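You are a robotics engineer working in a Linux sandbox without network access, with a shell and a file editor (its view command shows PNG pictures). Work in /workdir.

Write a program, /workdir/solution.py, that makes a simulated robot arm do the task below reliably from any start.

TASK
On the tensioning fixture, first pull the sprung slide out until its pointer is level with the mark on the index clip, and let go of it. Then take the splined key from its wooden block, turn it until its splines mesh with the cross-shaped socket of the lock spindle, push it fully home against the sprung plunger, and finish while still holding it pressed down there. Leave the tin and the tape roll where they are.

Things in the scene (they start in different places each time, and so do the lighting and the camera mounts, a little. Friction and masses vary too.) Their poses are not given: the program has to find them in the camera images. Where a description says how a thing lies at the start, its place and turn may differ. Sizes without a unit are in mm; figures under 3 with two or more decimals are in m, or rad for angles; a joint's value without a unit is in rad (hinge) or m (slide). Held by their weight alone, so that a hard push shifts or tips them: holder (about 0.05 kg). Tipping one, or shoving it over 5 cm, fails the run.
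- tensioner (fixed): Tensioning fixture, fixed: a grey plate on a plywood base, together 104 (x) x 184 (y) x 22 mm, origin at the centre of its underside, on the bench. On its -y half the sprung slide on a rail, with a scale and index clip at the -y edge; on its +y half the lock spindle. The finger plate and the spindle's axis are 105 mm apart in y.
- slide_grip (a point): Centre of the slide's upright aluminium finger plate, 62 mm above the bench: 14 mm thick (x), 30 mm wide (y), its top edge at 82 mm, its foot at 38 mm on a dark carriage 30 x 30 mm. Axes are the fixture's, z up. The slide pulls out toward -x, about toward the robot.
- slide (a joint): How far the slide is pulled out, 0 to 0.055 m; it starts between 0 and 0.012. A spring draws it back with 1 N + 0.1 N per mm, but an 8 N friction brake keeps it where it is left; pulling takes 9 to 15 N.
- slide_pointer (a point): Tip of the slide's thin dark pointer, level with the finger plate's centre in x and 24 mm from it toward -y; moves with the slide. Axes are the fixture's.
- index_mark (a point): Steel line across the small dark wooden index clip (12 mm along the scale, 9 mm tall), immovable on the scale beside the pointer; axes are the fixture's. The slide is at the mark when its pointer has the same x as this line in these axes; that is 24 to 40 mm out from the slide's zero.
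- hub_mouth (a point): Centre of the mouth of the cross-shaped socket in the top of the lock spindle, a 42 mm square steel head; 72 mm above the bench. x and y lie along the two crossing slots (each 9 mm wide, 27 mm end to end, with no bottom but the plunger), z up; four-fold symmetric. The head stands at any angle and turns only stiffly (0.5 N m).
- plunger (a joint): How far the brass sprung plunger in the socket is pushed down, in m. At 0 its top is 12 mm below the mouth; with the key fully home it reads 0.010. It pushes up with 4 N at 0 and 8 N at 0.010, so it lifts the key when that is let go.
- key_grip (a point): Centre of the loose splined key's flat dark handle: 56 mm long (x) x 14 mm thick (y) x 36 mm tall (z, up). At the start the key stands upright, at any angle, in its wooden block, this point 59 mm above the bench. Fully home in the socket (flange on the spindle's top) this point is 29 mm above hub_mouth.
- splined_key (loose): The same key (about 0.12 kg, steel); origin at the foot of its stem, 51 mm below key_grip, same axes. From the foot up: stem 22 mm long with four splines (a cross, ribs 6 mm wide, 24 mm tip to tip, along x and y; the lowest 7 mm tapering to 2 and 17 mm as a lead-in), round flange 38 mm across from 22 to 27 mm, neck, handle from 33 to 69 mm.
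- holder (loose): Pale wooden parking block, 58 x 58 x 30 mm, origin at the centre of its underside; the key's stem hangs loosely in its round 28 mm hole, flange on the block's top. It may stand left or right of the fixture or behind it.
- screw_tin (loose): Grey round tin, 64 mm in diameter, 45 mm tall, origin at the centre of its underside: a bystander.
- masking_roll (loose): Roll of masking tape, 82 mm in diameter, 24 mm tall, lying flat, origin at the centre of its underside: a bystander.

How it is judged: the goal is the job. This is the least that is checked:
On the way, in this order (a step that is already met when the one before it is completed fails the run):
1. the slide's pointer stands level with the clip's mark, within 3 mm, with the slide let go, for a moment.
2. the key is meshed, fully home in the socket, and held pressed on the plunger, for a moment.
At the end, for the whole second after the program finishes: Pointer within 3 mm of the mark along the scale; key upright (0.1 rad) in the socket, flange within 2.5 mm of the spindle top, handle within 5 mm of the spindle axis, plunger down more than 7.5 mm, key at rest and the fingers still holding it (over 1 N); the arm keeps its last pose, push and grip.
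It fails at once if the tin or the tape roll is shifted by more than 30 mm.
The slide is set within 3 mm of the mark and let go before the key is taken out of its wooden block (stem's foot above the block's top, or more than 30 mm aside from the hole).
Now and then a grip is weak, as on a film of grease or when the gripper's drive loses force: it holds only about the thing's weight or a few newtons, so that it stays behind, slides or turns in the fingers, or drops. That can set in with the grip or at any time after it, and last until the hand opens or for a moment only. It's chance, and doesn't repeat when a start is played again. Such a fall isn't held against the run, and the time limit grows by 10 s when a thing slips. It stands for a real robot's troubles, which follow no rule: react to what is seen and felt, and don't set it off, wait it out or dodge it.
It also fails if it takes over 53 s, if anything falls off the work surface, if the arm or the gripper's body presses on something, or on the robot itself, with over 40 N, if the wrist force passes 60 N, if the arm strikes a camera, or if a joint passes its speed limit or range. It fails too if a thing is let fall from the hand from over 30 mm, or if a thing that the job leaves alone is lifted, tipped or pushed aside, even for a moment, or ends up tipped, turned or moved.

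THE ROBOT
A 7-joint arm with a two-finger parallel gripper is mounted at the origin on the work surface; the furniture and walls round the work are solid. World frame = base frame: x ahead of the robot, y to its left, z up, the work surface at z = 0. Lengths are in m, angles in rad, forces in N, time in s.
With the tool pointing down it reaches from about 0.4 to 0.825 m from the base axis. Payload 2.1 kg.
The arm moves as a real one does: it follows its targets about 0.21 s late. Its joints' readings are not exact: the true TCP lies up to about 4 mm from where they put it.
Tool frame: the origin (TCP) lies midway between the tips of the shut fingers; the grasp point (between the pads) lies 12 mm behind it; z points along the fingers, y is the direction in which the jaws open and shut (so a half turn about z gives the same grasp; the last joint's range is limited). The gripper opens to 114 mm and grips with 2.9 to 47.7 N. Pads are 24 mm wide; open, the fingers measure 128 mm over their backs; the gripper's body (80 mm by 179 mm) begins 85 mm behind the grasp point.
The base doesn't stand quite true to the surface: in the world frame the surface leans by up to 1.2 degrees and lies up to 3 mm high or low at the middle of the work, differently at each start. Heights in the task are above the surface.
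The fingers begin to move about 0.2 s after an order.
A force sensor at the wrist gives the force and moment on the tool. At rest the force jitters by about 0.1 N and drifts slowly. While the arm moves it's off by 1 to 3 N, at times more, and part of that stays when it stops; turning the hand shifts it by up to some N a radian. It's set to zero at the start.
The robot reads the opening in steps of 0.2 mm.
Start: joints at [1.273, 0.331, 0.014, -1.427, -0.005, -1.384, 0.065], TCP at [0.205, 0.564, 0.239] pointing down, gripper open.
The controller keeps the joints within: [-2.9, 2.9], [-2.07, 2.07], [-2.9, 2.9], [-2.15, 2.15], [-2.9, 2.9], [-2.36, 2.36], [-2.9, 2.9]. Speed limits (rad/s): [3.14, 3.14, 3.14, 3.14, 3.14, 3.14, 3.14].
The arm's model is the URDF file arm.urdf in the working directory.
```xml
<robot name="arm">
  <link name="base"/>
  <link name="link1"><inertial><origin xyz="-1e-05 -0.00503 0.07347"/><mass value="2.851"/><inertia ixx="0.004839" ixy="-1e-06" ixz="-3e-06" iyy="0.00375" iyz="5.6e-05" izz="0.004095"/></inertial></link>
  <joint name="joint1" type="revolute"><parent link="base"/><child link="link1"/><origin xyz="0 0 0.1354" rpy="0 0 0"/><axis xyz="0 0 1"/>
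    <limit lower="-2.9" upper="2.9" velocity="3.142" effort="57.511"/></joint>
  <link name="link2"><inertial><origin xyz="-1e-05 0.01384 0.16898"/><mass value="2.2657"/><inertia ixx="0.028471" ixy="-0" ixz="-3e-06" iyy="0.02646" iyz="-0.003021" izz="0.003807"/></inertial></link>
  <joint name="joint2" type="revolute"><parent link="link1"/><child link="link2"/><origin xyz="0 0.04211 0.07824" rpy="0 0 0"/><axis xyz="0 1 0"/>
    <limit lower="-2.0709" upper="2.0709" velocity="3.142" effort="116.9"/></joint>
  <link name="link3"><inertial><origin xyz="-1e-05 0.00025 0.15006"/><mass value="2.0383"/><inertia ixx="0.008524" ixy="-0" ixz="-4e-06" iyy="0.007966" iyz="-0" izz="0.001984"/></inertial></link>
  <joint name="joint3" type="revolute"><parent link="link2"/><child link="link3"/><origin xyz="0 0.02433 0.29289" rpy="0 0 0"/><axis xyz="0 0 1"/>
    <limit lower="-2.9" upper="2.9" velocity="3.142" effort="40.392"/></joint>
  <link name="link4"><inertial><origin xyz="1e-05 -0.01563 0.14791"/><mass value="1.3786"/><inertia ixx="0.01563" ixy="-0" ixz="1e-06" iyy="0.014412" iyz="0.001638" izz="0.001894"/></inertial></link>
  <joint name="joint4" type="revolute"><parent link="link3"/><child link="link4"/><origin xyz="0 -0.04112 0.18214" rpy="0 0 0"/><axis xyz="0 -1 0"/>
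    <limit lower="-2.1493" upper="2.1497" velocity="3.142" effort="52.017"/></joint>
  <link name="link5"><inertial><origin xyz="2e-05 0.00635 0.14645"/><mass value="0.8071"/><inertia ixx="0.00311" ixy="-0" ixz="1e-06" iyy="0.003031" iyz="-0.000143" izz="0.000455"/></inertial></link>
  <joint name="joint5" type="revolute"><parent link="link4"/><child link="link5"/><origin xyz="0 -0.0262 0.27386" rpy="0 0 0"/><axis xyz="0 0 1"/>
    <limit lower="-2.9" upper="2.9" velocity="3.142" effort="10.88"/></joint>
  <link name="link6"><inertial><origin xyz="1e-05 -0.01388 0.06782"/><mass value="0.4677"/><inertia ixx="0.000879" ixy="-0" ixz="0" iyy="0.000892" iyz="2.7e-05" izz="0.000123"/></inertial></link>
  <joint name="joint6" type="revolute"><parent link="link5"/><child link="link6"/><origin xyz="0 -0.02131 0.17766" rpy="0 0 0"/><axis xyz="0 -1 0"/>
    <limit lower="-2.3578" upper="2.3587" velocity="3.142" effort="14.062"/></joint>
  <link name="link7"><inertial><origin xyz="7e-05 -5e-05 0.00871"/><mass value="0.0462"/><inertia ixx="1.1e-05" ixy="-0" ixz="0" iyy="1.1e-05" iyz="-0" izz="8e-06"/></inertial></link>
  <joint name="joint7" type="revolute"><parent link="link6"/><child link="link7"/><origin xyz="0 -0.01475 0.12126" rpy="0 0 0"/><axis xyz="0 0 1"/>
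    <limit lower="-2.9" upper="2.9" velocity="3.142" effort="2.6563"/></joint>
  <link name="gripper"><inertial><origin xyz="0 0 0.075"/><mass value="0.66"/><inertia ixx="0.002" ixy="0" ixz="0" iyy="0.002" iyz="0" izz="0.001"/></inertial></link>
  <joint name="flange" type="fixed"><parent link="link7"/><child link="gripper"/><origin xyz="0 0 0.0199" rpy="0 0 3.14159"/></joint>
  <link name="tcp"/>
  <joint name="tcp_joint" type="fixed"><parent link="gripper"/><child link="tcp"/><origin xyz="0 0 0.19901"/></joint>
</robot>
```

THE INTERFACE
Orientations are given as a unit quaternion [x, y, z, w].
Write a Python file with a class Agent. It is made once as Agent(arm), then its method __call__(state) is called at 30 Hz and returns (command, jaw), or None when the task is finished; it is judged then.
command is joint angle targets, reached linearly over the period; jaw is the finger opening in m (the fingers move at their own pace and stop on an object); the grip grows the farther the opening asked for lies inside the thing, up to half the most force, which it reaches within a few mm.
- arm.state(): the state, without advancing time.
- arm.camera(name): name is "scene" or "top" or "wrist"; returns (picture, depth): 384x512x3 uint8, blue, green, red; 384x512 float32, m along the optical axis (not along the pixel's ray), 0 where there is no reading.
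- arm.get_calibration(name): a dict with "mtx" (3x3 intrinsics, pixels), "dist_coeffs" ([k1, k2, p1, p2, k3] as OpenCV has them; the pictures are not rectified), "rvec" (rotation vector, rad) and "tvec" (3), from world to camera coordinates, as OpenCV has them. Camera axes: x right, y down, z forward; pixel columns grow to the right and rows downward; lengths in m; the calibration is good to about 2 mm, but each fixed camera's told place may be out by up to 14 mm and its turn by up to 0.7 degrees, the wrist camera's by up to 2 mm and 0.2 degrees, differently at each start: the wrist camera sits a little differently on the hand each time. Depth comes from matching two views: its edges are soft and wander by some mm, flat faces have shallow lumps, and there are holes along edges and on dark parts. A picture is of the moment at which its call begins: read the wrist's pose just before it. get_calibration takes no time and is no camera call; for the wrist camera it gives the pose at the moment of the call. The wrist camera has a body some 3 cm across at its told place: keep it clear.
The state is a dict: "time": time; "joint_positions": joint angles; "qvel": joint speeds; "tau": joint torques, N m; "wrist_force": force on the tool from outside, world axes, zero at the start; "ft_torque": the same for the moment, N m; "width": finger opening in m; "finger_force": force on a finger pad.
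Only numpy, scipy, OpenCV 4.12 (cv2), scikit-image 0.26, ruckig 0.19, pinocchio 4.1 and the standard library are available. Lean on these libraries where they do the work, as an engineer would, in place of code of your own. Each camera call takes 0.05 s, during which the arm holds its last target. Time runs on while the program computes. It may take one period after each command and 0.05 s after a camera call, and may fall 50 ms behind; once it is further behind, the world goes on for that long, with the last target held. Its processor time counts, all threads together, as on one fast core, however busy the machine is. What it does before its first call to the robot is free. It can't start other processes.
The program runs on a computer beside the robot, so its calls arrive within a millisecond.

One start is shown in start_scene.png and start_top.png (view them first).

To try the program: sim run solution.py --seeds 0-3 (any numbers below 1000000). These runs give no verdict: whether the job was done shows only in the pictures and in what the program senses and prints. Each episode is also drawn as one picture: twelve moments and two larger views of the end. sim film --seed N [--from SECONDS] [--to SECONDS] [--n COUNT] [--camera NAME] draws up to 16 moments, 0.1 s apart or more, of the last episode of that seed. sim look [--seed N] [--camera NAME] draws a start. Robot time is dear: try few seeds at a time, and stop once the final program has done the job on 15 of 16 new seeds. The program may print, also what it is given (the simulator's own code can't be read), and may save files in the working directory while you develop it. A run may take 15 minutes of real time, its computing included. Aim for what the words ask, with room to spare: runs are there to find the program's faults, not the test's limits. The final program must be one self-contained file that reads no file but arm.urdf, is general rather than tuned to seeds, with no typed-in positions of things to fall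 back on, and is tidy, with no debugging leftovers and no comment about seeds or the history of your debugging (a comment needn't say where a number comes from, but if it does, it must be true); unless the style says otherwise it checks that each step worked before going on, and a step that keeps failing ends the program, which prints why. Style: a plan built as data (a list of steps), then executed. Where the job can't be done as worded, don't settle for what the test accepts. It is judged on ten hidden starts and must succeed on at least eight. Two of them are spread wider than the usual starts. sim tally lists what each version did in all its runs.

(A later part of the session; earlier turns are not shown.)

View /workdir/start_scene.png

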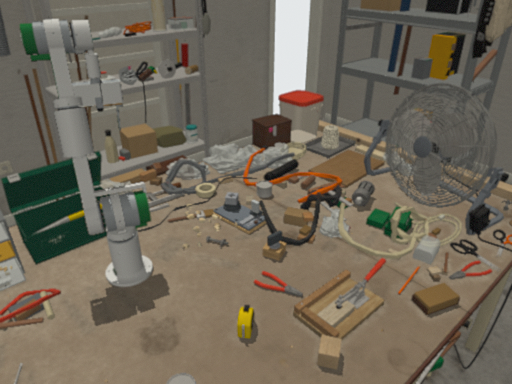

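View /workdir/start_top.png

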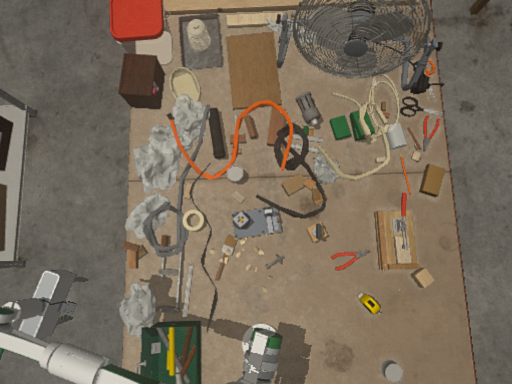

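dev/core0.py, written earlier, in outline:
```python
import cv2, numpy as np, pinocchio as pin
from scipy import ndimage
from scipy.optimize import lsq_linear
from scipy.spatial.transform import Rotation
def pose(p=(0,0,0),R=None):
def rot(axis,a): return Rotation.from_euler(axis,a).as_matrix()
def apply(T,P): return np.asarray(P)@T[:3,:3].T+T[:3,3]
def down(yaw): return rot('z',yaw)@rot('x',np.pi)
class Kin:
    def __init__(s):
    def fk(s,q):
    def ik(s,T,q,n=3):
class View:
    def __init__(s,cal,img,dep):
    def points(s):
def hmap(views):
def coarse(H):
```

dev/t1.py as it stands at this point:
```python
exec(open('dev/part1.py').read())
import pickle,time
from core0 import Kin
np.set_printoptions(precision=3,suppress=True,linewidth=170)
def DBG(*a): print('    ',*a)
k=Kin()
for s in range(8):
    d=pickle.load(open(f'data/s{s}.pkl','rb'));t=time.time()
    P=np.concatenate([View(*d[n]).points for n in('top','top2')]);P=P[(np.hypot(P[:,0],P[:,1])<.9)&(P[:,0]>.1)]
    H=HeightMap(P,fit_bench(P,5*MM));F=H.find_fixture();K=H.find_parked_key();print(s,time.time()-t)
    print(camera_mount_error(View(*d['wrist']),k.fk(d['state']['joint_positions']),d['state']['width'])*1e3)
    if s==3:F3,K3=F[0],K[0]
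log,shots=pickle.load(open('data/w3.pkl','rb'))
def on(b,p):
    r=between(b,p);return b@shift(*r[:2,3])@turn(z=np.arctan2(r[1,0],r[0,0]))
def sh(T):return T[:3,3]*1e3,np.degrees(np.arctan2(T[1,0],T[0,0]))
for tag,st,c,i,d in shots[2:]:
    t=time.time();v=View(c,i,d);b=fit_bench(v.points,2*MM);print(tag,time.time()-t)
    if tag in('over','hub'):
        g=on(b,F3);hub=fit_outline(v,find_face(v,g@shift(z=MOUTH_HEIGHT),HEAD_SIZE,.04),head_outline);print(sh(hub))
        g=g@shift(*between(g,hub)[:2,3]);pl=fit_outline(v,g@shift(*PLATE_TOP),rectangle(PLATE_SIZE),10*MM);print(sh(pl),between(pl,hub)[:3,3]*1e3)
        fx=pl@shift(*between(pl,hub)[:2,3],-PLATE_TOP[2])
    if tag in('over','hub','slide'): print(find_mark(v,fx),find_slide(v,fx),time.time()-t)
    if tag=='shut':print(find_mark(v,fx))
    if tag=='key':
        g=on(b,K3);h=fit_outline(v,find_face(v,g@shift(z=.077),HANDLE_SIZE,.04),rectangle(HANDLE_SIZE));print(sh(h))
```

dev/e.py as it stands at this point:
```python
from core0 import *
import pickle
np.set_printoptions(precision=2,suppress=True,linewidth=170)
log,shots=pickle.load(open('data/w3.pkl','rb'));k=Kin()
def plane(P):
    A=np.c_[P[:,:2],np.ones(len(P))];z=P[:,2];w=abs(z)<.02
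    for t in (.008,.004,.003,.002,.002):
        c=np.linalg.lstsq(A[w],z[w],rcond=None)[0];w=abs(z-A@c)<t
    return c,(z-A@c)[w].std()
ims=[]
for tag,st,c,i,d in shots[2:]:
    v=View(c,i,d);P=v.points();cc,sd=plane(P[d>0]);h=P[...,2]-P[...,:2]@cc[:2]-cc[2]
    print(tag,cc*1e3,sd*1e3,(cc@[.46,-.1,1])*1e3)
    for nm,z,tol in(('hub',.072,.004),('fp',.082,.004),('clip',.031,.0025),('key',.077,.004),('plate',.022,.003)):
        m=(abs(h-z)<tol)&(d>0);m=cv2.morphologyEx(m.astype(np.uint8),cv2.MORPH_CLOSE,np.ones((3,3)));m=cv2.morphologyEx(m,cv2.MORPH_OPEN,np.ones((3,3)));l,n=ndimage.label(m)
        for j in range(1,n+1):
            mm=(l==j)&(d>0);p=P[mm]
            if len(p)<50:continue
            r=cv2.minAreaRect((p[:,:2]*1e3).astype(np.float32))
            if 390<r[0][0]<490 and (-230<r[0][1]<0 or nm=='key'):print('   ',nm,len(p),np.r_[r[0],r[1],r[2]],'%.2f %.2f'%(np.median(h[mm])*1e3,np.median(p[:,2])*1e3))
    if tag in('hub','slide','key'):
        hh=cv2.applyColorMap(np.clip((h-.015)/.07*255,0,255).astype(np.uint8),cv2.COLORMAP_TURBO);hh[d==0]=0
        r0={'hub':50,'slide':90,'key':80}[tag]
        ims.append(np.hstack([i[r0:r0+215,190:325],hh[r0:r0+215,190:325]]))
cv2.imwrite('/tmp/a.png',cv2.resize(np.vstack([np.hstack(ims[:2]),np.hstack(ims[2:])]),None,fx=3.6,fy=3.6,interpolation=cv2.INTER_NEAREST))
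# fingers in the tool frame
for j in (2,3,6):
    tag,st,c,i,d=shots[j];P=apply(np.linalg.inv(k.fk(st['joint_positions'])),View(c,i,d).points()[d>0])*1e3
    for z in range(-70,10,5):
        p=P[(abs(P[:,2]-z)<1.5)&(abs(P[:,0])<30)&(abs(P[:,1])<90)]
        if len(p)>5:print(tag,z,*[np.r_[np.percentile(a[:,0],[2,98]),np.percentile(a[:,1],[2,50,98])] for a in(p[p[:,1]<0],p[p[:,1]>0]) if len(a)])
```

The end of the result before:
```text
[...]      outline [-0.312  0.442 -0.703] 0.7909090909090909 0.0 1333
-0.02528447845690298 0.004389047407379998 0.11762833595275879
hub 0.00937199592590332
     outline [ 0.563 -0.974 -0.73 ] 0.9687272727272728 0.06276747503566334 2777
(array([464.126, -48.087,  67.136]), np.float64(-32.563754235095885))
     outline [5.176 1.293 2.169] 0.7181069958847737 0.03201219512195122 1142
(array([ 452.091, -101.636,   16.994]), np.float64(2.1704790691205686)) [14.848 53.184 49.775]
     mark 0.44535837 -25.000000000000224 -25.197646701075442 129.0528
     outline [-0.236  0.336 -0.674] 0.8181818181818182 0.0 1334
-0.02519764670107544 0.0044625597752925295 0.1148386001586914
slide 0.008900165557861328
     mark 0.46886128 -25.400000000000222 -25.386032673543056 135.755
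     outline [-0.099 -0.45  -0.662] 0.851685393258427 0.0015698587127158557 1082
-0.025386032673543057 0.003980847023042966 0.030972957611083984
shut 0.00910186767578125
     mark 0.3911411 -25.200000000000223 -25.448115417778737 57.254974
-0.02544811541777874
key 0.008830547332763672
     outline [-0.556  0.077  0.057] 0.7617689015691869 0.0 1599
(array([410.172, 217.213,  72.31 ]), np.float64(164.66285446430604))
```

```bash
cd /workdir; cat > dev/t2.py <<'E'
exec(open('dev/part1.py').read())
import pickle,time
np.set_printoptions(precision=3,suppress=True,linewidth=170)
def DBG(*a): print('    ',*a)
log,shots=pickle.load(open('data/w3.pkl','rb'))
for tag,st,c,i,d in shots[2:5]:
    v=View(c,i,d);b=fit_bench(v.points,2*MM)
    hub=local(b,np.array([.4641,-.0481,.0672]));f=b@shift(*hub[:2])@turn(z=np.radians(4.4))
    P=local(f,v.points)*1e3;P=P[(abs(P[:,2]-22)<2)&(abs(P[:,0]+15)<65)&(abs(P[:,1]+55)<100)]
    for y in range(-135,35,20):
        p=P[abs(P[:,1]-y)<5];print(y,np.percentile(p[:,0],[.1,99.9]),end=' | ')
    print()
    for x in range(-60,35,20):
        p=P[abs(P[:,0]-x)<5];print(x,np.percentile(p[:,1],[.1,99.9]),end=' | ')
    print()
E
python3 dev/t2.py
```

```text
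-135 [-69.403  28.484] | -115 [-67.908  33.338] | -95 [-68.461  33.811] | -75 [-68.111  29.785] | -55 [-65.391  32.05 ] | -35 [-64.884  38.165] | -15 [-64.137  34.324] | 5 [-63.768  40.923] | 25 [-73.312  34.934] | 
-60 [-140.185   34.861] | -40 [-142.936   35.379] | -20 [-141.838   33.856] | 0 [-142.833  -33.417] | 20 [-143.794   33.071] | 
-135 [-69.62   28.538] | -115 [-68.071  32.895] | -95 [-68.89   25.116] | -75 [-66.994  30.623] | -55 [-66.216  31.335] | -35 [-66.071  24.459] | -15 [-64.002  33.189] | 5 [-63.51   42.986] | 25 [-76.214  37.127] | 
-60 [-139.544   36.397] | -40 [-140.612   36.813] | -20 [-141.098   34.065] | 0 [-142.822  -32.705] | 20 [-143.417  -25.64 ] | 
-135 [-69.108  28.732] | -115 [-68.291  32.921] | -95 [-69.01  33.53] | -75 [-66.842  30.625] | -55 [-66.276  31.615] | -35 [-65.235  38.109] | -15 [-64.154  47.701] | 5 [-63.808  44.742] | 25 [-73.104  35.979] | 
-60 [-139.628   36.646] | -40 [-140.655   36.444] | -20 [-141.609   34.195] | 0 [-142.791  -32.629] | 20 [-143.678    1.53 ] |
```

```bash
cd /workdir; sed -i 's/^PLATE_TOP = .*/PLATE_TOP = (-15 * MM, -53 * MM, 22 * MM)/; s/^PAD_WIDTH = .*/FINGER_WIDTH = 26 * MM/; s/PAD_WIDTH/FINGER_WIDTH/' dev/part1.py
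cat > dev/part2.py <<'E'


# ------------------------------------------------------------------ motion

class Kinematics:
    """The arm used as a six-joint one: the upper arm's roll stays where it starts."""

    USED = [0, 1, 3, 4, 5, 6]
    WEIGHTS = np.array([1, 1, 1, 0.03, 0.03, 0.03])

    def __init__(self):
        self.model = pin.buildModelFromUrdf("arm.urdf")
        self.data = self.model.createData()
        self.tcp = self.model.getFrameId("tcp")
        self.limit = np.minimum(self.model.upperPositionLimit, -self.model.lowerPositionLimit) - 0.025

    def forward(self, joints):
        pin.framesForwardKinematics(self.model, self.data, joints)
        return self.data.oMf[self.tcp].homogeneous.copy()

    def inverse(self, goal, joints, rounds=2):
        """Joints near the given ones; at a joint limit the tool leans rather than misses."""
        joints = joints.copy()
        for _ in range(rounds):
            now = self.forward(joints)
            error = np.r_[goal[:3, 3] - now[:3, 3], pin.log3(goal[:3, :3] @ now[:3, :3].T)]
            jacobian = pin.computeFrameJacobian(self.model, self.data, joints, self.tcp, pin.LOCAL_WORLD_ALIGNED)
            room = np.clip([-self.limit - joints, self.limit - joints], -0.3, 0.3)[:, self.USED]
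            joints[self.USED] += lsq_linear(self.WEIGHTS[:, None] * jacobian[:, self.USED],
                                            self.WEIGHTS * error, room, method="bvls").x
        return joints


def ramp(distances, speeds, accelerations):
    """Fractions 0..1 of a jerk-limited move, one per period, within every axis's limits."""
    distances = np.maximum(np.abs(distances), 1e-4)
    move, trajectory = ruckig.InputParameter(1), ruckig.Trajectory(1)
    move.target_position = [1.0]
    move.max_velocity = [np.min(speeds / distances)]
    move.max_acceleration = [np.min(accelerations / distances)]
    move.max_jerk = [8 * move.max_acceleration[0]]
    ruckig.Ruckig(1).calculate(move, trajectory)
    times = np.linspace(0, trajectory.duration, int(trajectory.duration / PERIOD) + 2)[1:]
    return [trajectory.at_time(t)[0][0] for t in times]


class Robot:
    """Motion, gripping and sensing. The generators yield once per control period."""

    def __init__(self, arm):
        self.arm = arm
        self.kinematics = Kinematics()
        self.forces = deque(maxlen=4)
        self.sense(arm.state())
        self.command = np.array(self.state["joint_positions"], float)
        self.jaw = JAW_WIDE
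        self.mount_error = np.zeros(3)

    def sense(self, state):
        self.state = state
        self.forces.append(state["wrist_force"])

    @property
    def tool(self):
        return self.kinematics.forward(self.state["joint_positions"])

    @property
    def target(self):
        return self.kinematics.forward(self.command)

    @property
    def force(self):
        return np.mean(self.forces, axis=0)

    def look(self, camera="wrist"):
        self.sense(self.arm.state())
        calibration = self.arm.get_calibration(camera)
        correction = -self.tool[:3, :3] @ self.mount_error if camera == "wrist" else np.zeros(3)
        return View(calibration, *self.arm.camera(camera), correction)

    def aim(self, pose):
        self.command = self.kinematics.inverse(pose, self.command)

    def wait(self, seconds, until=lambda: False):
        for _ in range(round(seconds / PERIOD)):
            if until():
                return
            yield

    def settle(self):
        """Wait until the tool has all but stopped."""
        recent = deque(maxlen=5)

        def still():
            recent.append(self.tool[:3, 3])
            return len(recent) == recent.maxlen and np.ptp(recent, axis=0).max() < 0.4 * MM

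        yield from self.wait(0.15)
        yield from self.wait(1.0, still)

    def move_joints(self, goal, speed=1.0):
        start = self.command
        speeds = speed * np.array([1.1, 1.1, 1.1, 1.1, 1.6, 1.6, 2.0])
        for fraction in ramp(goal - start, speeds, 2.2 * speeds):
            self.command = start + fraction * (goal - start)
            yield

    def move_line(self, goal, speed=0.2, until=lambda: False):
        """Move the tool straight to the goal; True if `until` cut the move short."""
        start = self.target
        way = goal[:3, 3] - start[:3, 3]
        twist = pin.log3(between(start, goal)[:3, :3])
        for fraction in ramp(np.linalg.norm([way, twist], axis=1), np.array([speed, 1.2]), np.array([0.7, 3.0])):
            if until():
                return True
            self.aim(shift(*fraction * way) @ start @ turn(*fraction * twist))
            yield
        return False

    def joints_for(self, goal):
        """Joints for a far-off pose, found from the present ones swung round to face it."""
        now, joints = self.target, self.command.copy()
        joints[0] += np.arctan2(goal[1, 3], goal[0, 3]) - np.arctan2(now[1, 3], now[0, 3])
        joints[6] += pin.log3(between(self.kinematics.forward(joints), goal)[:3, :3])[2]
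        joints[6] = (joints[6] + np.pi) % (2 * np.pi) - np.pi
        limit = self.kinematics.limit
        return self.kinematics.inverse(goal, np.clip(joints, -limit, limit), rounds=10)

    def handiest(self, goals):
        """Of equivalent tool poses, the index of the one that strains the wrist least."""
        wrists = np.array([self.joints_for(goal)[6] for goal in goals])
        return np.argmin(np.abs(wrists - self.command[6]) + 10 * (np.abs(wrists) > 2.4))

    def open(self, opening=JAW_AJAR):
        self.jaw = opening
        yield from self.wait(1.5, lambda: self.state["width"] > opening - 4 * MM)

    def close(self):
        widths = deque(maxlen=5)

        def stopped():
            widths.append(self.state["width"])
            return len(widths) == widths.maxlen and np.ptp(widths) < 0.3 * MM

        self.jaw = JAW_SHUT
        yield from self.wait(0.35)
        yield from self.wait(1.5, stopped)

    def holds(self, thickness):
        return abs(self.state["width"] - thickness) < 3 * MM
E
cat > dev/part3_probe.py <<'E'

def sh(T):return np.r_[T[:3,3]*1e3,np.degrees(Rotation.from_matrix(T[:3,:3]).as_euler('xyz'))]
def upright(b,p):
    r=between(b,p);return b@shift(*r[:2,3])@turn(z=np.arctan2(r[1,0],r[0,0]))
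class Agent:
    def __init__(s,arm):
        s.robot=Robot(arm);s.g=s.run()
    def __call__(s,st):
        s.robot.sense(st)
        try: next(s.g)
        except StopIteration: return None
        return s.robot.command,s.robot.jaw
    def run(s):
        r=s.robot
        v=r.look();r.mount_error=camera_mount_error(v,r.tool,r.state['width']);DBG('mount',r.mount_error*1e3)
        P=np.concatenate([r.look('top').points for _ in range(2)]);P=P[(np.hypot(P[:,0],P[:,1])<.9)&(P[:,0]>.1)]
        H=HeightMap(P,fit_bench(P,5*MM));F=H.find_fixture()[0];K=H.find_parked_key()[0]
        SL=turn(z=-np.pi/2)@TOOL_DOWN
        yield from r.move_joints(r.joints_for(F@shift(z=.14)@turn(z=np.pi)@SL));yield from r.settle()
        v=r.look();b=fit_bench(v.points,2*MM);g=upright(b,F)
        hub=fit_outline(v,find_face(v,g@shift(z=MOUTH_HEIGHT),HEAD_SIZE,.04),head_outline);DBG('hub180',sh(hub))
        yield from r.move_joints(r.joints_for(F@shift(z=.14)@SL));yield from r.settle()
        v=r.look();b=fit_bench(v.points,2*MM);g=upright(b,F)
        hub=fit_outline(v,find_face(v,g@shift(z=MOUTH_HEIGHT),HEAD_SIZE,.04),head_outline);DBG('hub',sh(hub))
        g=g@shift(*between(g,hub)[:2,3]);pl=fit_outline(v,g@shift(*PLATE_TOP),rectangle(PLATE_SIZE),10*MM);DBG('plate',sh(between(pl,hub)))
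        fx=pl@shift(*between(pl,hub)[:2,3],-PLATE_TOP[2])
        m,x=find_mark(v,fx),find_slide(v,fx);DBG('m,x',m,x)
        r.jaw=JAW_AJAR
        yield from r.move_line(fx@shift(x,SLIDE_Y,.1)@SL)
        yield from r.move_line(fx@shift(x,SLIDE_Y,.056)@SL,.1);yield from r.settle()
        v=r.look();DBG('m,x',find_mark(v,fx),find_slide(v,fx),sh(between(fx,r.tool)))
        yield from r.close();DBG('closed')
        yield from r.move_line(fx@shift(m,SLIDE_Y,.056)@SL,.03);yield from r.wait(1.2)
        v=r.look();DBG('m',find_mark(v,fx),sh(between(fx,r.tool)))
        yield from r.open();yield from r.settle()
        v=r.look();DBG('m,x',find_mark(v,fx),find_slide(v,fx),sh(between(fx,r.tool)))
        yield from r.move_line(shift(z=.06)@r.target)
        c=[K@shift(z=.12)@turn(z=a)@TOOL_DOWN for a in(0,np.pi)];i=r.handiest(c);K=K@turn(z=i*np.pi)
        r.jaw=JAW_WIDE
        yield from r.move_joints(r.joints_for(c[i]@shift(-.02)));yield from r.settle()
        v=r.look();g=upright(b,K);key=fit_outline(v,find_face(v,g@shift(z=.077),HANDLE_SIZE,.04),rectangle(HANDLE_SIZE))@shift(z=-HANDLE_TOP);DBG('key',sh(key))
        r.jaw=JAW_AJAR
        yield from r.move_line(key@shift(z=.03)@TOOL_DOWN);yield from r.move_line(key@shift(z=-.014)@TOOL_DOWN,.1);yield from r.settle()
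        r.look()
        yield from r.close();DBG('closed');DBG(sh(find_key_in_hand(r.look(),r.tool)),sh(between(r.tool,key)))
        yield from r.move_line(key@shift(z=.085)@TOOL_DOWN,.12);yield from r.settle();ih=find_key_in_hand(r.look(),r.tool);DBG(sh(ih))
        c=[hub@turn(z=a*np.pi/2) for a in range(4)];hub=c[r.handiest([a@shift(z=.08)@np.linalg.inv(ih) for a in c])]
        yield from r.move_joints(r.joints_for(hub@shift(z=.085)@np.linalg.inv(ih)),.6)
        yield from r.move_line(hub@shift(z=.059)@np.linalg.inv(ih),.1);yield from r.settle()
        v=r.look();ih=find_key_in_hand(v,r.tool);DBG(sh(ih));h2=fit_outline(v,hub,head_outline);DBG('hub2',sh(between(hub,h2)));hub=h2
        f0=r.force;DBG('descend',sh(hub@shift(z=.029)@np.linalg.inv(ih)))
        yield from r.move_line(hub@shift(z=.015)@np.linalg.inv(ih),.012,lambda:(r.force-f0)[2]>13)
        yield from r.wait(2);ih=find_key_in_hand(r.look(),r.tool);DBG(sh(ih),sh(between(hub,r.tool@ih)))
E
cat > dev/harness.py <<'E'

import pickle as _pk, time as _tm, traceback as _tb
np.set_printoptions(precision=2,suppress=True,linewidth=170)
_now=[0.];_msgs=[]
def DBG(*a):
    _msgs.append('%5.2f '%_now[0]+' '.join('%.4f'%x if isinstance(x,(float,np.floating)) else str(x) for x in a))
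class _Arm:
    def __init__(s,a): s.a=a;s.shots=[];s.st=None
    def state(s): s.st=s.a.state();return s.st
    def get_calibration(s,n): s.c=s.a.get_calibration(n);return s.c
    def camera(s,n):
        i,d=s.a.camera(n);s.shots.append((n,s.st,s.c,i,d));return i,d
_Inner=Agent
class Agent:
    def __init__(s,arm): s.arm=_Arm(arm);s.a=_Inner(s.arm);s.log=[]
    def __call__(s,st):
        _now[0]=st['time']
        try: o=s.a(st)
        except Exception: print(_tb.format_exc());o=None
        if o is not None and 'INJECT' in globals(): o=INJECT(s,st,o)
        if o is None:
            fn='data/r%06d'%(_tm.time_ns()//1000%10**6);_pk.dump((s.log,s.arm.shots),open(fn+'.pkl','wb'));open(fn+'.txt','w').write('\n'.join(_msgs)+'\n');print('LOG',fn);return None
        s.log.append((st,np.array(o[0]),o[1]));return o
E
cat > dev/run.sh <<'E'
#!/bin/bash
# usage: run.sh seeds files...
cd /workdir; s=$1; shift; cat "$@" dev/harness.py > dev/_run.py
sim run dev/_run.py --seeds $s | tee /tmp/out.txt
awk '/^seed [0-9]+:/{s=$2;sub(":","",s)} /LOG/{print $2,s}' /tmp/out.txt | while read f s; do mv $f.pkl data/run$s.pkl; mv $f.txt data/run$s.txt; done
E
cat > dev/trace.py <<'E'
from core0 import *
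import pickle,sys
np.set_printoptions(precision=1,suppress=True,linewidth=190,formatter={'float':'{:6.1f}'.format})
log,shots=pickle.load(open(f'data/run{sys.argv[1]}.pkl','rb'));k=Kin()
for st,q,j in [l for l in log if float(sys.argv[2])<l[0]['time']<float(sys.argv[3])][::int(sys.argv[4])]:
    A=k.fk(st['joint_positions']);B=k.fk(q)
    print('%.2f'%st['time'],A[:3,3]*1e3,(A-B)[:3,3]*1e3,st['wrist_force'],st['ft_torque']*10,'%.0f %.1f %.1f'%(j*1e3,st['width']*1e3,st['finger_force']))
E
chmod +x dev/run.sh; dev/run.sh 4 dev/part1.py dev/part2.py dev/part3_probe.py; cat data/run4.txt
```

```text
seed 4: ran (12.93 s, 0.7 s of it while the program computed)
  peaks (forces smoothed over 0.04 s; joint_speed as a share of its limit): {'wrist_N': 12.18, 'joint_speed': 0.63}
  printed:
    Traceback (most recent call last):
      File "/workdir/dev/_run.py", line 563, in __call__
        try: o=s.a(st)
               ~~~^^^^
      File "/workdir/dev/_run.py", line 502, in __call__
        try: next(s.g)
             ~~~~^^^^^
      File "/workdir/dev/_run.py", line 528, in run
        v=r.look();DBG('m,x',find_mark(v,fx),find_slide(v,fx),sh(between(fx,r.tool)))
                                             ~~~~~~~~~~^^^^^^
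      File "/workdir/dev/_run.py", line 303, in find_slide
        require(top is not None, "the slide's finger plate is not seen")
        ~~~~~~~^^^^^^^^^^^^^^^^^^^^^^^^^^^^^^^^^^^^^^^^^^^^^^^^^^^^^^^^^
      File "/workdir/dev/_run.py", line 59, in require
        raise StepFailed(reason)
    program.StepFailed: the slide's finger plate is not seen
    
    LOG data/r169693
seed 4 drawn, picture: /workdir/pics/film_10_4.png
1 run
 0.00 mount [ 0.91 -0.41  0.  ]
 0.00 search 0.9574 [0.46 0.05] -0.2000
 0.00 search 0.6927 [ 0.66 -0.16] -0.9000
 0.00 search 0.6710 [0.34 0.47] -0.0000
 0.00 search 0.9246 [ 0.46 -0.17] 0.5236
 0.00 search 0.7189 [ 0.44 -0.05] 1.5708
 0.00 search 0.6660 [ 0.78 -0.34] 1.7453
 3.39 outline [0.23 0.69 0.28] 0.9551 0.0418 2447
 3.39 hub180 [466.99  52.63  72.2   -0.61   1.    -5.49]
 5.88 outline [-0.31 -0.79 -0.08] 0.9495 0.0518 2444
 5.88 hub [466.67  49.09  72.27  -0.53   0.84  -6.03]
 5.88 outline [ 2.01 -0.76  2.2 ] 0.7378 0.0363 1098
 5.88 plate [15.04 53.22 49.74  0.    0.    3.22]
 5.88 mark 0.4463 -16.8000 -16.8139 148.2381
 5.88 outline [-0.27  0.2   0.84] 0.8424 0.0000 1125
 5.88 m,x -0.0168 0.0028
 8.15 mark 0.3924 -17.4000 -17.5210 100.5466
 8.15 outline [-0.2  -0.48 -1.49] 0.8580 0.0000 1648
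 8.15 m,x -0.0175 0.0020 [   2.94 -105.28   56.26 -179.99    0.    -90.03]
 8.80 closed
10.83 mark 0.4074 -17.6000 -17.5334 89.9985
10.83 m -0.0175 [  -8.51 -105.31   55.99 -178.96   -0.07  -90.17]
11.58 mark 0.4072 -17.6000 -17.5821 97.6587
```

```bash
cd /workdir; python3 dev/trace.py 4 7.9 12 2; python3 dev/trace.py 4 2.8 3.5 2;  python3 dev/trace.py 4 5.3 6 2
cat > dev/shots.py <<'E'
from core0 import *
import pickle,sys
log,shots=pickle.load(open(f'data/run{sys.argv[1]}.pkl','rb'));k=Kin()
print([(j,s[0],round(s[1]['time'],1)) for j,s in enumerate(shots)])
ims=[]
for j in map(int,sys.argv[2:]):
    tag,st,c,i,d=shots[j];z=View(c,i,d).points()[...,2];top=max(k.fk(st['joint_positions'])[2,3]+.05,.1) if tag=='wrist' else .1
    h=cv2.applyColorMap(np.clip((z+.01)/(top+.01)*255,0,255).astype(np.uint8),cv2.COLORMAP_TURBO);h[d==0]=0
    im=np.hstack([i[90:310,140:360],h[90:310,140:360]]);cv2.putText(im,'%.1f'%st['time'],(3,14),0,.5,(0,0,255),1);ims.append(im)
if len(ims)%2:ims.append(ims[0]*0)
cv2.imwrite('/tmp/a.png',cv2.resize(np.vstack([np.hstack(ims[j:j+2]) for j in range(0,len(ims),2)]),None,fx=1.8,fy=1.8,interpolation=cv2.INTER_CUBIC))
E
python3 dev/shots.py 4 3 4 6 7
```

View /tmp/a.png

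```text
7.92 [ 452.4  -55.2   59.0] [   0.0   -0.0    1.4] [   2.9    2.9    0.0] [   0.7   -0.7   -0.5] 40 40.1 0.0
7.98 [ 452.4  -55.3   58.4] [   0.1   -0.2    0.8] [   2.8    2.9    0.0] [   0.5   -0.8   -0.4] 40 40.1 0.0
8.05 [ 452.4  -55.3   58.1] [   0.1   -0.2    0.5] [   3.0    2.6   -0.0] [   0.7   -0.8   -0.4] 40 40.1 0.0
8.12 [ 452.4  -55.4   57.9] [   0.1   -0.3    0.3] [   2.8    2.5   -0.1] [   0.7   -0.8   -0.5] 40 40.1 0.0
8.23 [ 452.4  -55.4   57.7] [   0.0   -0.3    0.2] [   2.9    2.6   -0.0] [   0.7   -0.8   -0.5] 0 40.1 0.0
8.30 [ 452.4  -55.5   57.7] [   0.0   -0.3    0.1] [   2.9    2.8    0.0] [   0.5   -0.8   -0.4] 0 40.1 0.0
8.37 [ 452.3  -55.5   57.6] [   0.0   -0.3    0.1] [   2.9    2.8   -0.1] [   0.6   -0.6   -0.5] 0 40.1 0.0
8.43 [ 452.3  -55.5   57.6] [  -0.0   -0.4    0.1] [   2.9    2.7   -0.0] [   0.6   -0.8   -0.4] 0 38.4 0.0
8.50 [ 452.3  -55.5   57.6] [  -0.0   -0.4    0.0] [   2.7    2.7   -0.0] [   0.7   -0.8   -0.5] 0 31.7 0.0
8.57 [ 452.3  -55.5   57.6] [  -0.0   -0.4    0.0] [   2.8    2.7   -0.1] [   0.7   -0.9   -0.4] 0 23.3 0.0
8.63 [ 451.9  -55.4   57.6] [  -0.4   -0.3    0.0] [   2.7    2.1   -0.9] [   1.1    0.1   -0.6] 0 14.4 0.6
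8.70 [ 451.8  -55.4   57.6] [  -0.6   -0.3    0.0] [   2.4    2.5    0.6] [   0.9    0.6   -0.4] 0 14.0 23.8
8.77 [ 451.8  -55.4   57.6] [  -0.6   -0.3    0.0] [   2.2    2.5    0.6] [   0.9    0.4   -0.4] 0 14.0 23.8
8.83 [ 451.8  -55.4   57.6] [  -0.3   -0.3    0.0] [   2.2    2.2    0.8] [   0.6    0.5   -0.4] 0 14.0 23.8
8.90 [ 451.8  -55.4   57.6] [   1.1   -0.6    0.0] [   2.3    2.0    0.8] [   0.4    0.7   -0.5] 0 14.0 23.8
8.97 [ 451.8  -55.4   57.6] [   3.0   -0.9   -0.0] [   2.7    2.0    1.9] [   0.6    0.2   -0.4] 0 14.0 23.8
9.03 [ 451.8  -55.4   57.5] [   4.8   -1.2   -0.1] [   2.8    2.1    5.5] [   0.8    0.3   -0.5] 0 14.0 23.8
9.10 [ 451.7  -55.4   57.5] [   6.7   -1.5   -0.1] [   3.7    1.6    5.7] [   0.0    0.2   -0.4] 0 14.0 23.8
9.17 [ 451.8  -55.4   57.5] [   8.6   -1.8   -0.2] [   4.1    1.6    5.8] [  -0.4    1.0   -0.8] 0 14.0 23.9
9.23 [ 451.8  -55.4   57.5] [  10.5   -2.1   -0.2] [   6.5    1.3    3.6] [  -0.7   -2.2   -1.1] 0 14.0 24.0
9.30 [ 451.8  -55.4   57.6] [  12.4   -2.4   -0.2] [  10.6    0.9   -1.3] [  -1.3  -10.9   -1.5] 0 14.0 24.1
9.37 [ 451.6  -55.4   57.6] [  14.2   -2.7   -0.2] [  13.3    0.7   -4.0] [  -1.7  -15.6   -1.7] 0 14.0 24.2
9.43 [ 450.0  -55.1   57.6] [  14.5   -2.7   -0.2] [  12.9    1.1   -4.6] [  -1.6  -15.9   -1.7] 0 14.0 24.2
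9.50 [ 448.3  -54.8   57.6] [  14.6   -2.7   -0.2] [  13.5    0.4   -4.7] [  -1.7  -16.1   -1.7] 0 14.0 24.2
9.57 [ 446.6  -54.5   57.6] [  13.6   -2.6   -0.2] [  13.5    0.2   -4.6] [  -1.9  -16.6   -1.7] 0 14.0 24.2
9.63 [ 444.8  -54.2   57.7] [  11.9   -2.3   -0.2] [  14.2    0.6   -5.0] [  -1.9  -16.8   -1.7] 0 14.0 24.2
9.70 [ 443.4  -54.0   57.7] [  10.4   -2.0   -0.2] [  13.7    0.4   -5.0] [  -1.9  -16.8   -1.8] 0 14.0 24.2
9.77 [ 442.4  -53.8   57.7] [   9.5   -1.9   -0.1] [  13.6    0.5   -5.2] [  -1.9  -16.9   -1.7] 0 14.0 24.2
9.83 [ 441.8  -53.7   57.7] [   8.9   -1.8   -0.1] [  14.1    0.4   -5.4] [  -1.9  -16.6   -1.8] 0 14.0 24.2
9.90 [ 441.5  -53.7   57.7] [   8.6   -1.7   -0.1] [  13.4    0.3   -5.2] [  -2.0  -16.7   -1.7] 0 14.0 24.2
9.97 [ 441.3  -53.6   57.7] [   8.4   -1.7   -0.1] [  13.9    0.3   -5.1] [  -1.9  -16.8   -1.7] 0 14.0 24.2
10.03 [ 441.2  -53.6   57.7] [   8.3   -1.7   -0.1] [  13.7    0.6   -5.3] [  -1.9  -16.6   -1.9] 0 14.0 24.2
10.10 [ 441.2  -53.6   57.7] [   8.2   -1.7   -0.1] [  13.8    0.7   -5.2] [  -1.8  -16.7   -1.7] 0 14.0 24.2
10.17 [ 441.1  -53.6   57.7] [   8.2   -1.6   -0.1] [  13.8    0.6   -5.2] [  -2.0  -16.6   -1.6] 0 14.0 24.2
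10.23 [ 441.1  -53.6   57.7] [   8.2   -1.6   -0.1] [  13.8    0.7   -5.2] [  -1.7  -16.5   -1.8] 0 14.0 24.2
10.30 [ 441.1  -53.6   57.7] [   8.2   -1.6   -0.1] [  13.7    0.7   -5.2] [  -1.8  -16.7   -1.8] 0 14.0 24.2
10.37 [ 441.1  -53.6   57.7] [   8.2   -1.6   -0.1] [  13.8    0.6   -5.1] [  -1.7  -16.7   -1.6] 0 14.0 24.2
10.43 [ 441.1  -53.6   57.7] [   8.2   -1.6   -0.1] [  13.6    0.6   -5.2] [  -1.7  -16.7   -1.7] 0 14.0 24.2
10.50 [ 441.1  -53.6   57.7] [   8.2   -1.6   -0.1] [  13.6    0.5   -5.2] [  -1.9  -16.7   -1.8] 0 14.0 24.2
10.57 [ 441.1  -53.6   57.7] [   8.2   -1.6   -0.1] [  13.8    0.7   -5.1] [  -1.8  -16.5   -1.9] 0 14.0 24.2
10.63 [ 441.1  -53.6   57.7] [   8.2   -1.6   -0.1] [  13.6    0.6   -5.2] [  -2.0  -16.6   -1.8] 0 14.0 24.2
10.70 [ 441.1  -53.6   57.7] [   8.2   -1.6   -0.1] [  13.7    0.7   -5.1] [  -1.8  -16.5   -1.7] 0 14.0 24.2
10.77 [ 441.1  -53.6   57.7] [   8.2   -1.6   -0.1] [  13.7    0.6   -5.1] [  -1.7  -16.6   -1.6] 0 14.0 24.2
10.83 [ 441.1  -53.6   57.7] [   8.1   -1.6   -0.1] [  13.8    0.6   -5.1] [  -1.7  -16.7   -1.7] 40 14.0 24.2
10.95 [ 441.1  -53.6   57.7] [   8.2   -1.6   -0.1] [  13.7    0.6   -5.0] [  -1.7  -16.5   -1.8] 40 14.0 24.2
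11.02 [ 441.1  -53.6   57.7] [   8.2   -1.6   -0.1] [  13.8    0.7   -5.2] [  -1.9  -16.5   -1.9] 40 14.0 24.2
11.08 [ 441.1  -53.6   57.7] [   8.2   -1.6   -0.1] [  13.7    0.7   -5.0] [  -1.9  -16.6   -1.7] 40 14.0 24.2
11.15 [ 439.0  -53.2   57.6] [   6.0   -1.3   -0.2] [   7.3    1.2    0.7] [  -1.2   -9.4   -0.7] 40 18.6 2.3
11.22 [ 435.0  -52.3   57.0] [   2.1   -0.3   -0.8] [   2.7    2.3    0.7] [   0.2   -1.5   -0.5] 40 26.6 0.3
11.28 [ 430.8  -51.7   56.3] [  -2.2    0.2   -1.5] [   2.4    2.1    0.0] [   0.5   -0.7   -0.5] 40 35.2 0.0
11.35 [ 430.1  -51.7   56.3] [  -2.8    0.2   -1.5] [   2.5    2.2   -0.2] [   0.7   -0.9   -0.2] 40 38.9 0.0
11.42 [ 430.3  -51.7   56.6] [  -2.7    0.3   -1.3] [   2.4    2.5    0.0] [   0.6   -0.8   -0.3] 40 39.6 0.0
11.48 [ 430.4  -51.7   56.8] [  -2.6    0.3   -1.1] [   2.9    2.5   -0.2] [   0.5   -0.8   -0.4] 40 39.8 0.0
11.55 [ 430.4  -51.7   56.9] [  -2.5    0.3   -0.9] [   2.7    2.4   -0.0] [   0.4   -0.8   -0.5] 40 40.1 0.0
2.83 [ 461.7   57.8  130.7] [   0.4    3.7    0.4] [   0.6    0.0    0.5] [  -0.1   -0.2   -0.0] 114 113.5 0.0
2.89 [ 461.8   57.9  130.6] [   0.6    3.8    0.3] [   0.5    0.0    0.4] [  -0.3   -0.1    0.1] 114 113.5 0.0
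2.96 [ 461.8   57.0  130.5] [   0.6    2.8    0.2] [   0.3    0.7   -0.1] [   0.3   -0.0    0.2] 114 113.5 0.0
3.02 [ 461.8   56.2  130.4] [   0.5    2.0    0.1] [   0.1   -0.3    0.1] [  -0.1   -0.0   -0.1] 114 113.5 0.0
3.09 [ 461.7   55.6  130.4] [   0.5    1.5    0.1] [   0.0   -0.1   -0.1] [   0.2   -0.0    0.1] 114 113.5 0.0
3.16 [ 461.7   55.2  130.4] [   0.5    1.1    0.0] [   0.2   -0.1    0.3] [   0.0   -0.1    0.1] 114 113.5 0.0
3.23 [ 461.6   54.9  130.4] [   0.4    0.7    0.0] [   0.6    0.2    0.1] [   0.0   -0.1   -0.0] 114 113.5 0.0
3.29 [ 461.5   54.6  130.3] [   0.3    0.5    0.0] [   0.4    0.2    0.2] [   0.1   -0.2   -0.0] 114 113.5 0.0
3.36 [ 461.4   54.4  130.3] [   0.2    0.3    0.0] [   0.5    0.2    0.3] [   0.1   -0.2    0.2] 114 113.5 0.0
3.48 [ 461.4   54.2  130.3] [   0.1    0.1    0.0] [   0.7    0.0    0.1] [  -0.1   -0.2    0.1] 114 113.5 0.0
5.31 [ 461.3   54.0  130.4] [   0.1   -0.1    0.0] [   2.0    3.0    0.2] [   0.5   -0.6   -0.3] 114 113.5 0.0
5.38 [ 461.3   54.0  130.4] [   0.1   -0.2    0.0] [   1.1    3.1    0.4] [   0.7   -0.7   -0.4] 114 113.5 0.0
5.44 [ 461.3   54.0  130.4] [   0.1   -0.1    0.0] [   1.6    2.7   -0.3] [   0.8   -0.7   -0.4] 114 113.5 0.0
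5.51 [ 461.3   54.0  130.4] [   0.1   -0.1    0.0] [   2.6    2.7   -0.2] [   0.5   -0.7   -0.4] 114 113.5 0.0
5.58 [ 461.3   54.0  130.4] [   0.1   -0.1    0.0] [   3.1    2.7   -0.1] [   0.6   -0.7   -0.5] 114 113.5 0.0
5.64 [ 461.3   54.0  130.4] [   0.1   -0.1    0.0] [   2.9    3.0    0.1] [   0.3   -0.6   -0.5] 114 113.5 0.0
5.71 [ 461.3   54.0  130.4] [   0.0   -0.1    0.0] [   3.0    2.3    0.6] [   0.5   -0.8   -0.4] 114 113.5 0.0
5.78 [ 461.3   54.0  130.4] [   0.1   -0.1    0.0] [   2.4    2.2    0.2] [   0.6   -0.7   -0.4] 114 113.5 0.0
5.84 [ 461.3   54.0  130.4] [   0.0   -0.1    0.0] [   2.6    2.4   -0.0] [   0.5   -0.8   -0.4] 114 113.5 0.0
[(0, 'wrist', 0.0), (1, 'top', 0.1), (2, 'top', 0.1), (3, 'wrist', 3.4), (4, 'wrist', 5.9), (5, 'wrist', 8.2), (6, 'wrist', 10.8), (7, 'wrist', 11.6)]
```

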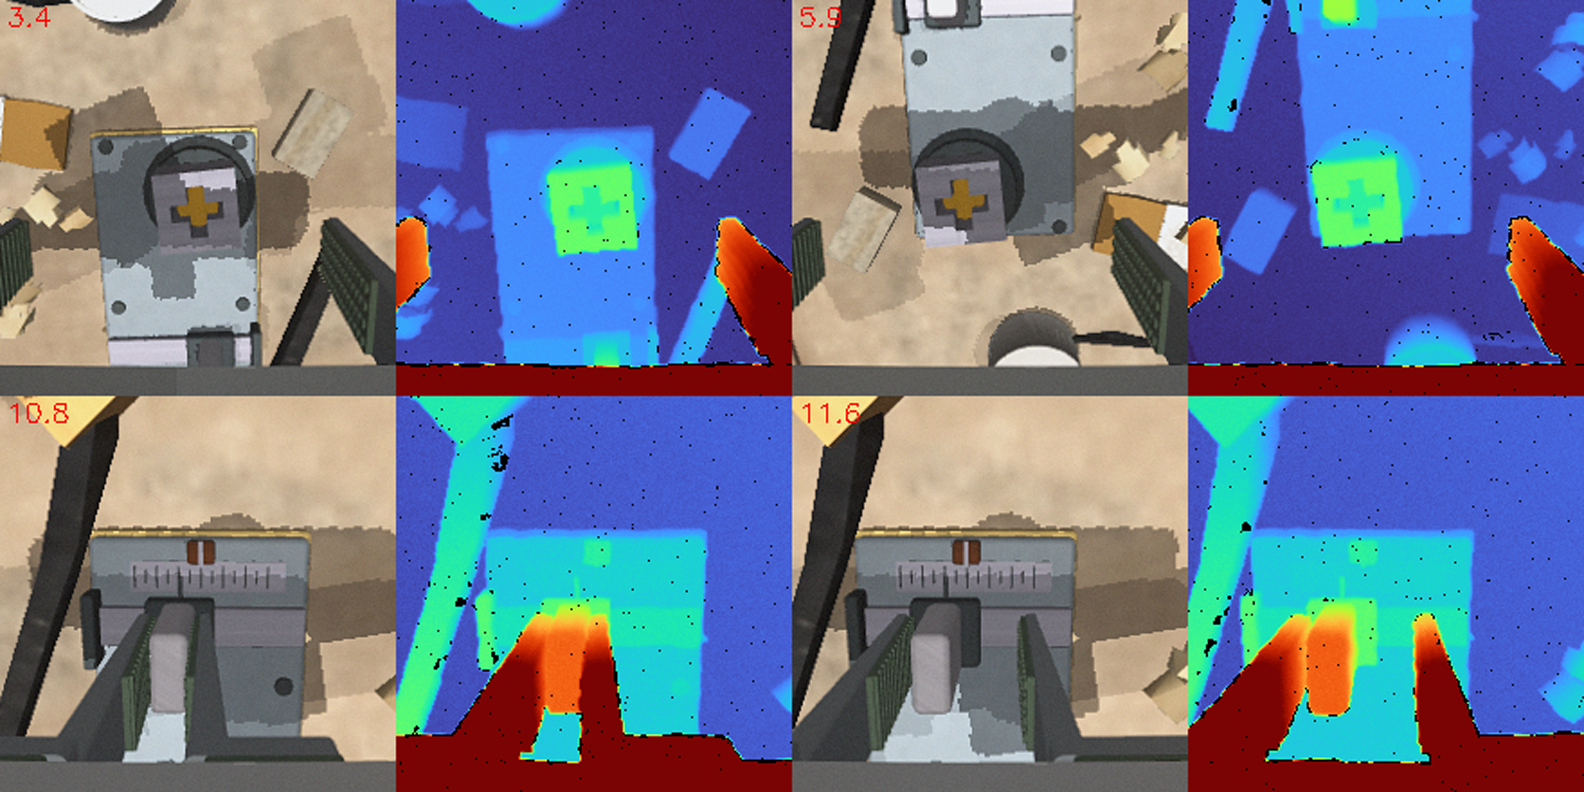

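```bash
cd /workdir; sed -i 's/^FINGER_WIDTH = .*/PAD_WIDTH = 24 * MM/; s/FINGER_WIDTH/PAD_WIDTH/' dev/part1.py
python3 - <<'E'
s=open('dev/part3_probe.py').read()
a=s.index("        yield from r.move_joints(r.joints_for(F@shift(z=.14)@turn");b=s.index("        yield from r.move_joints(r.joints_for(F@shift(z=.14)@SL")
s=s[:a]+s[b:]
a=s.index("        yield from r.move_line(fx@shift(m,");b=s.index("        c=[K@")
s=s[:a]+'''        m=find_mark(r.look(),fx);c=x;xs=deque(maxlen=4)
        for _ in range(150):
            xs.append(between(fx,r.tool)[0,3]);rem=m-(xs[-1]+(xs[-1]-xs[0])/.1*.2)
            if rem>-.0003:break
            c+=np.clip(5*rem,-.035,-.008)*PERIOD;r.aim(fx@shift(c,SLIDE_Y,.056)@SL);yield
        yield from r.settle()
        v=r.look();DBG('m',find_mark(v,fx),sh(between(fx,r.tool)))
        r.jaw=JAW_AJAR
        yield from r.move_line(fx@shift(m,SLIDE_Y,.056)@SL);yield from r.open()
        yield from r.move_line(fx@shift(m,SLIDE_Y,.11)@SL);yield from r.settle()
        v=r.look();DBG('m,x',find_mark(v,fx),find_slide(v,fx),sh(between(fx,r.tool)))
'''+s[b:]
s=s.replace("hub@shift(z=.015)@np.linalg.inv(ih),.012","hub@shift(z=.0)@np.linalg.inv(ih),.02")
open('dev/part3_probe.py','w').write(s)
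E
dev/run.sh 4-5 dev/part1.py dev/part2.py dev/part3_probe.py; grep -v search data/run[45].txt -h
```

```text
seed 4: ran (22.66 s, 0.76 s of it while the program computed)
  peaks (forces smoothed over 0.04 s; joint_speed as a share of its limit): {'wrist_N': 32.87, 'joint_speed': 0.62}
  printed:
    LOG data/r042816
seed 5: ran (23.37 s, 0.73 s of it while the program computed)
  peaks (forces smoothed over 0.04 s; joint_speed as a share of its limit): {'wrist_N': 28.84, 'joint_speed': 0.6}
  printed:
    LOG data/r905237
seed 4 drawn, picture: /workdir/pics/film_12_4.png
seed 5 drawn, picture: /workdir/pics/film_12_5.png
2 run
 0.00 mount [ 1.91 -0.41  0.  ]
 3.42 outline [-0.27 -0.63 -0.14] 0.9435 0.0386 2449
 3.42 hub [466.75  50.08  72.23  -0.52   0.85  -5.63]
 3.42 outline [ 2.07 -0.62  2.27] 0.7735 0.0272 1115
 3.42 plate [15.04 53.06 49.7   0.    0.    3.56]
 3.42 mark 0.4292 -17.0000 -16.8085 141.9979
 3.42 outline [0.15 0.02 3.8 ] 0.8668 0.0015 1132
 3.42 m,x -0.0168 0.0028
 5.72 mark 0.3889 -17.6000 -17.5656 99.1587
 5.72 outline [-0.22 -0.68  0.21] 0.8689 0.0010 1669
 5.72 m,x -0.0176 0.0021 [   2.9  -105.35   56.26 -179.99    0.    -90.04]
 6.38 closed
 6.38 mark 0.3888 -17.6000 -17.6111 99.8811
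 7.69 mark 0.4030 -17.6000 -17.6237 94.6778
 7.69 m -0.0176 [ -15.37 -105.31   55.98 -178.87   -0.07  -90.17]
 9.38 mark 0.4169 -17.6000 -17.5867 97.6945
 9.38 outline [ 0.05 -0.76  0.88] 0.8325 0.0000 1005
 9.38 m,x -0.0176 -0.0157 [ -17.72 -105.25  109.73  179.98   -0.    -90.03]
10.93 outline [ 0.18 -0.27  0.04] 0.7479 0.0000 1615
10.93 key [ 465.53 -176.19   59.84   -0.12   -0.99 -147.04]
13.32 closed
13.32 inhand ends [-26.99  26.4 ] 53.3929 814
13.32 [ -0.23   0.   -14.28 180.    -0.4    0.  ] [  0.03   0.02 -13.96 179.99   0.    -0.01]
14.97 inhand ends [-27.68  25.37] 53.0442 810
14.97 [ -0.18   0.   -14.27 180.     0.08   0.  ]
17.32 inhand ends [-26.8   26.31] 53.1090 815
17.32 [ -0.12   0.   -14.26 180.    -0.48   0.  ]
17.32 outline [-0.07  0.57 -2.07] 0.9427 0.0221 1070
17.32 hub2 [-0.07  0.57  0.    0.    0.   -2.07]
17.32 descend [467.52  49.97  86.96 179.17  -1.03 -97.68]
21.31 inhand ends [-28.04  25.12] 53.1653 799
21.31 [ -0.27   0.   -14.62 180.    -0.59   0.  ] [-0.24  0.86 29.1   0.11  0.32  0.85]
 0.00 mount [ 2.86 -0.02  0.  ]
 3.40 outline [-0.85 -0.5  -0.12] 0.9526 0.0419 2352
 3.40 hub [458.87  79.83  69.85   0.71  -0.21  39.6 ]
 3.40 outline [-4.23  0.84 -4.9 ] 0.7366 0.0066 1638
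 3.40 plate [14.71 53.62 49.78  0.    0.   44.5 ]
 3.40 mark 0.4701 -25.2000 -25.3632 129.5005
 3.40 outline [-0.09  0.31  0.85] 0.8107 0.0000 1077
 3.40 m,x -0.0254 0.0129
 5.70 mark 0.4975 -25.2000 -25.5719 147.1624
 5.70 outline [-0.3  -0.7   1.03] 0.8364 0.0030 1690
 5.70 m,x -0.0256 0.0127 [  12.98 -104.8    56.26 -179.98    0.01  -89.97]
 6.32 closed
 6.32 mark 0.5012 -25.2000 -25.5644 147.8676
 8.17 mark 0.5253 -25.6000 -25.5727 146.5851
 8.17 m -0.0256 [ -23.24 -105.01   55.94 -178.88    0.08  -90.02]
 9.85 mark 0.4874 -25.6000 -25.6220 139.0766
 9.85 outline [-0.11 -0.76 -0.12] 0.7935 0.0017 990
 9.85 m,x -0.0256 -0.0236 [ -25.69 -105.14  109.73  179.98   -0.    -90.02]
11.47 outline [-0.1  -0.37 -0.01] 0.7606 0.0000 1543
11.47 key [445.25 281.33  60.    -0.24   0.71 -85.88]
13.93 closed
13.93 inhand ends [-28.22  25.12] 53.3449 809
13.93 [ -1.01   0.   -14.3  180.    -0.34   0.  ] [ -0.35   0.24 -13.96 179.98  -0.01  -0.09]
15.58 inhand ends [-27.36  26.19] 53.5502 811
15.58 [ -0.72   0.   -14.21 180.    -0.34   0.  ]
18.07 inhand ends [-27.03  26.03] 53.0617 808
18.07 [ -0.64   0.   -14.33 180.    -0.43   0.  ]
18.07 outline [ 0.07  1.5  -0.87] 0.8913 0.0065 1039
18.07 hub2 [ 0.07  1.5   0.    0.    0.   -0.87]
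18.07 descend [ 460.61   79.97   84.53 -179.8     0.29  -51.26]
22.02 inhand ends [-27.47  25.7 ] 53.1682 788
22.02 [ -0.65   0.   -14.71 180.    -0.78   0.  ] [ 1.46  0.84 29.13  0.18  0.21  0.44]
```

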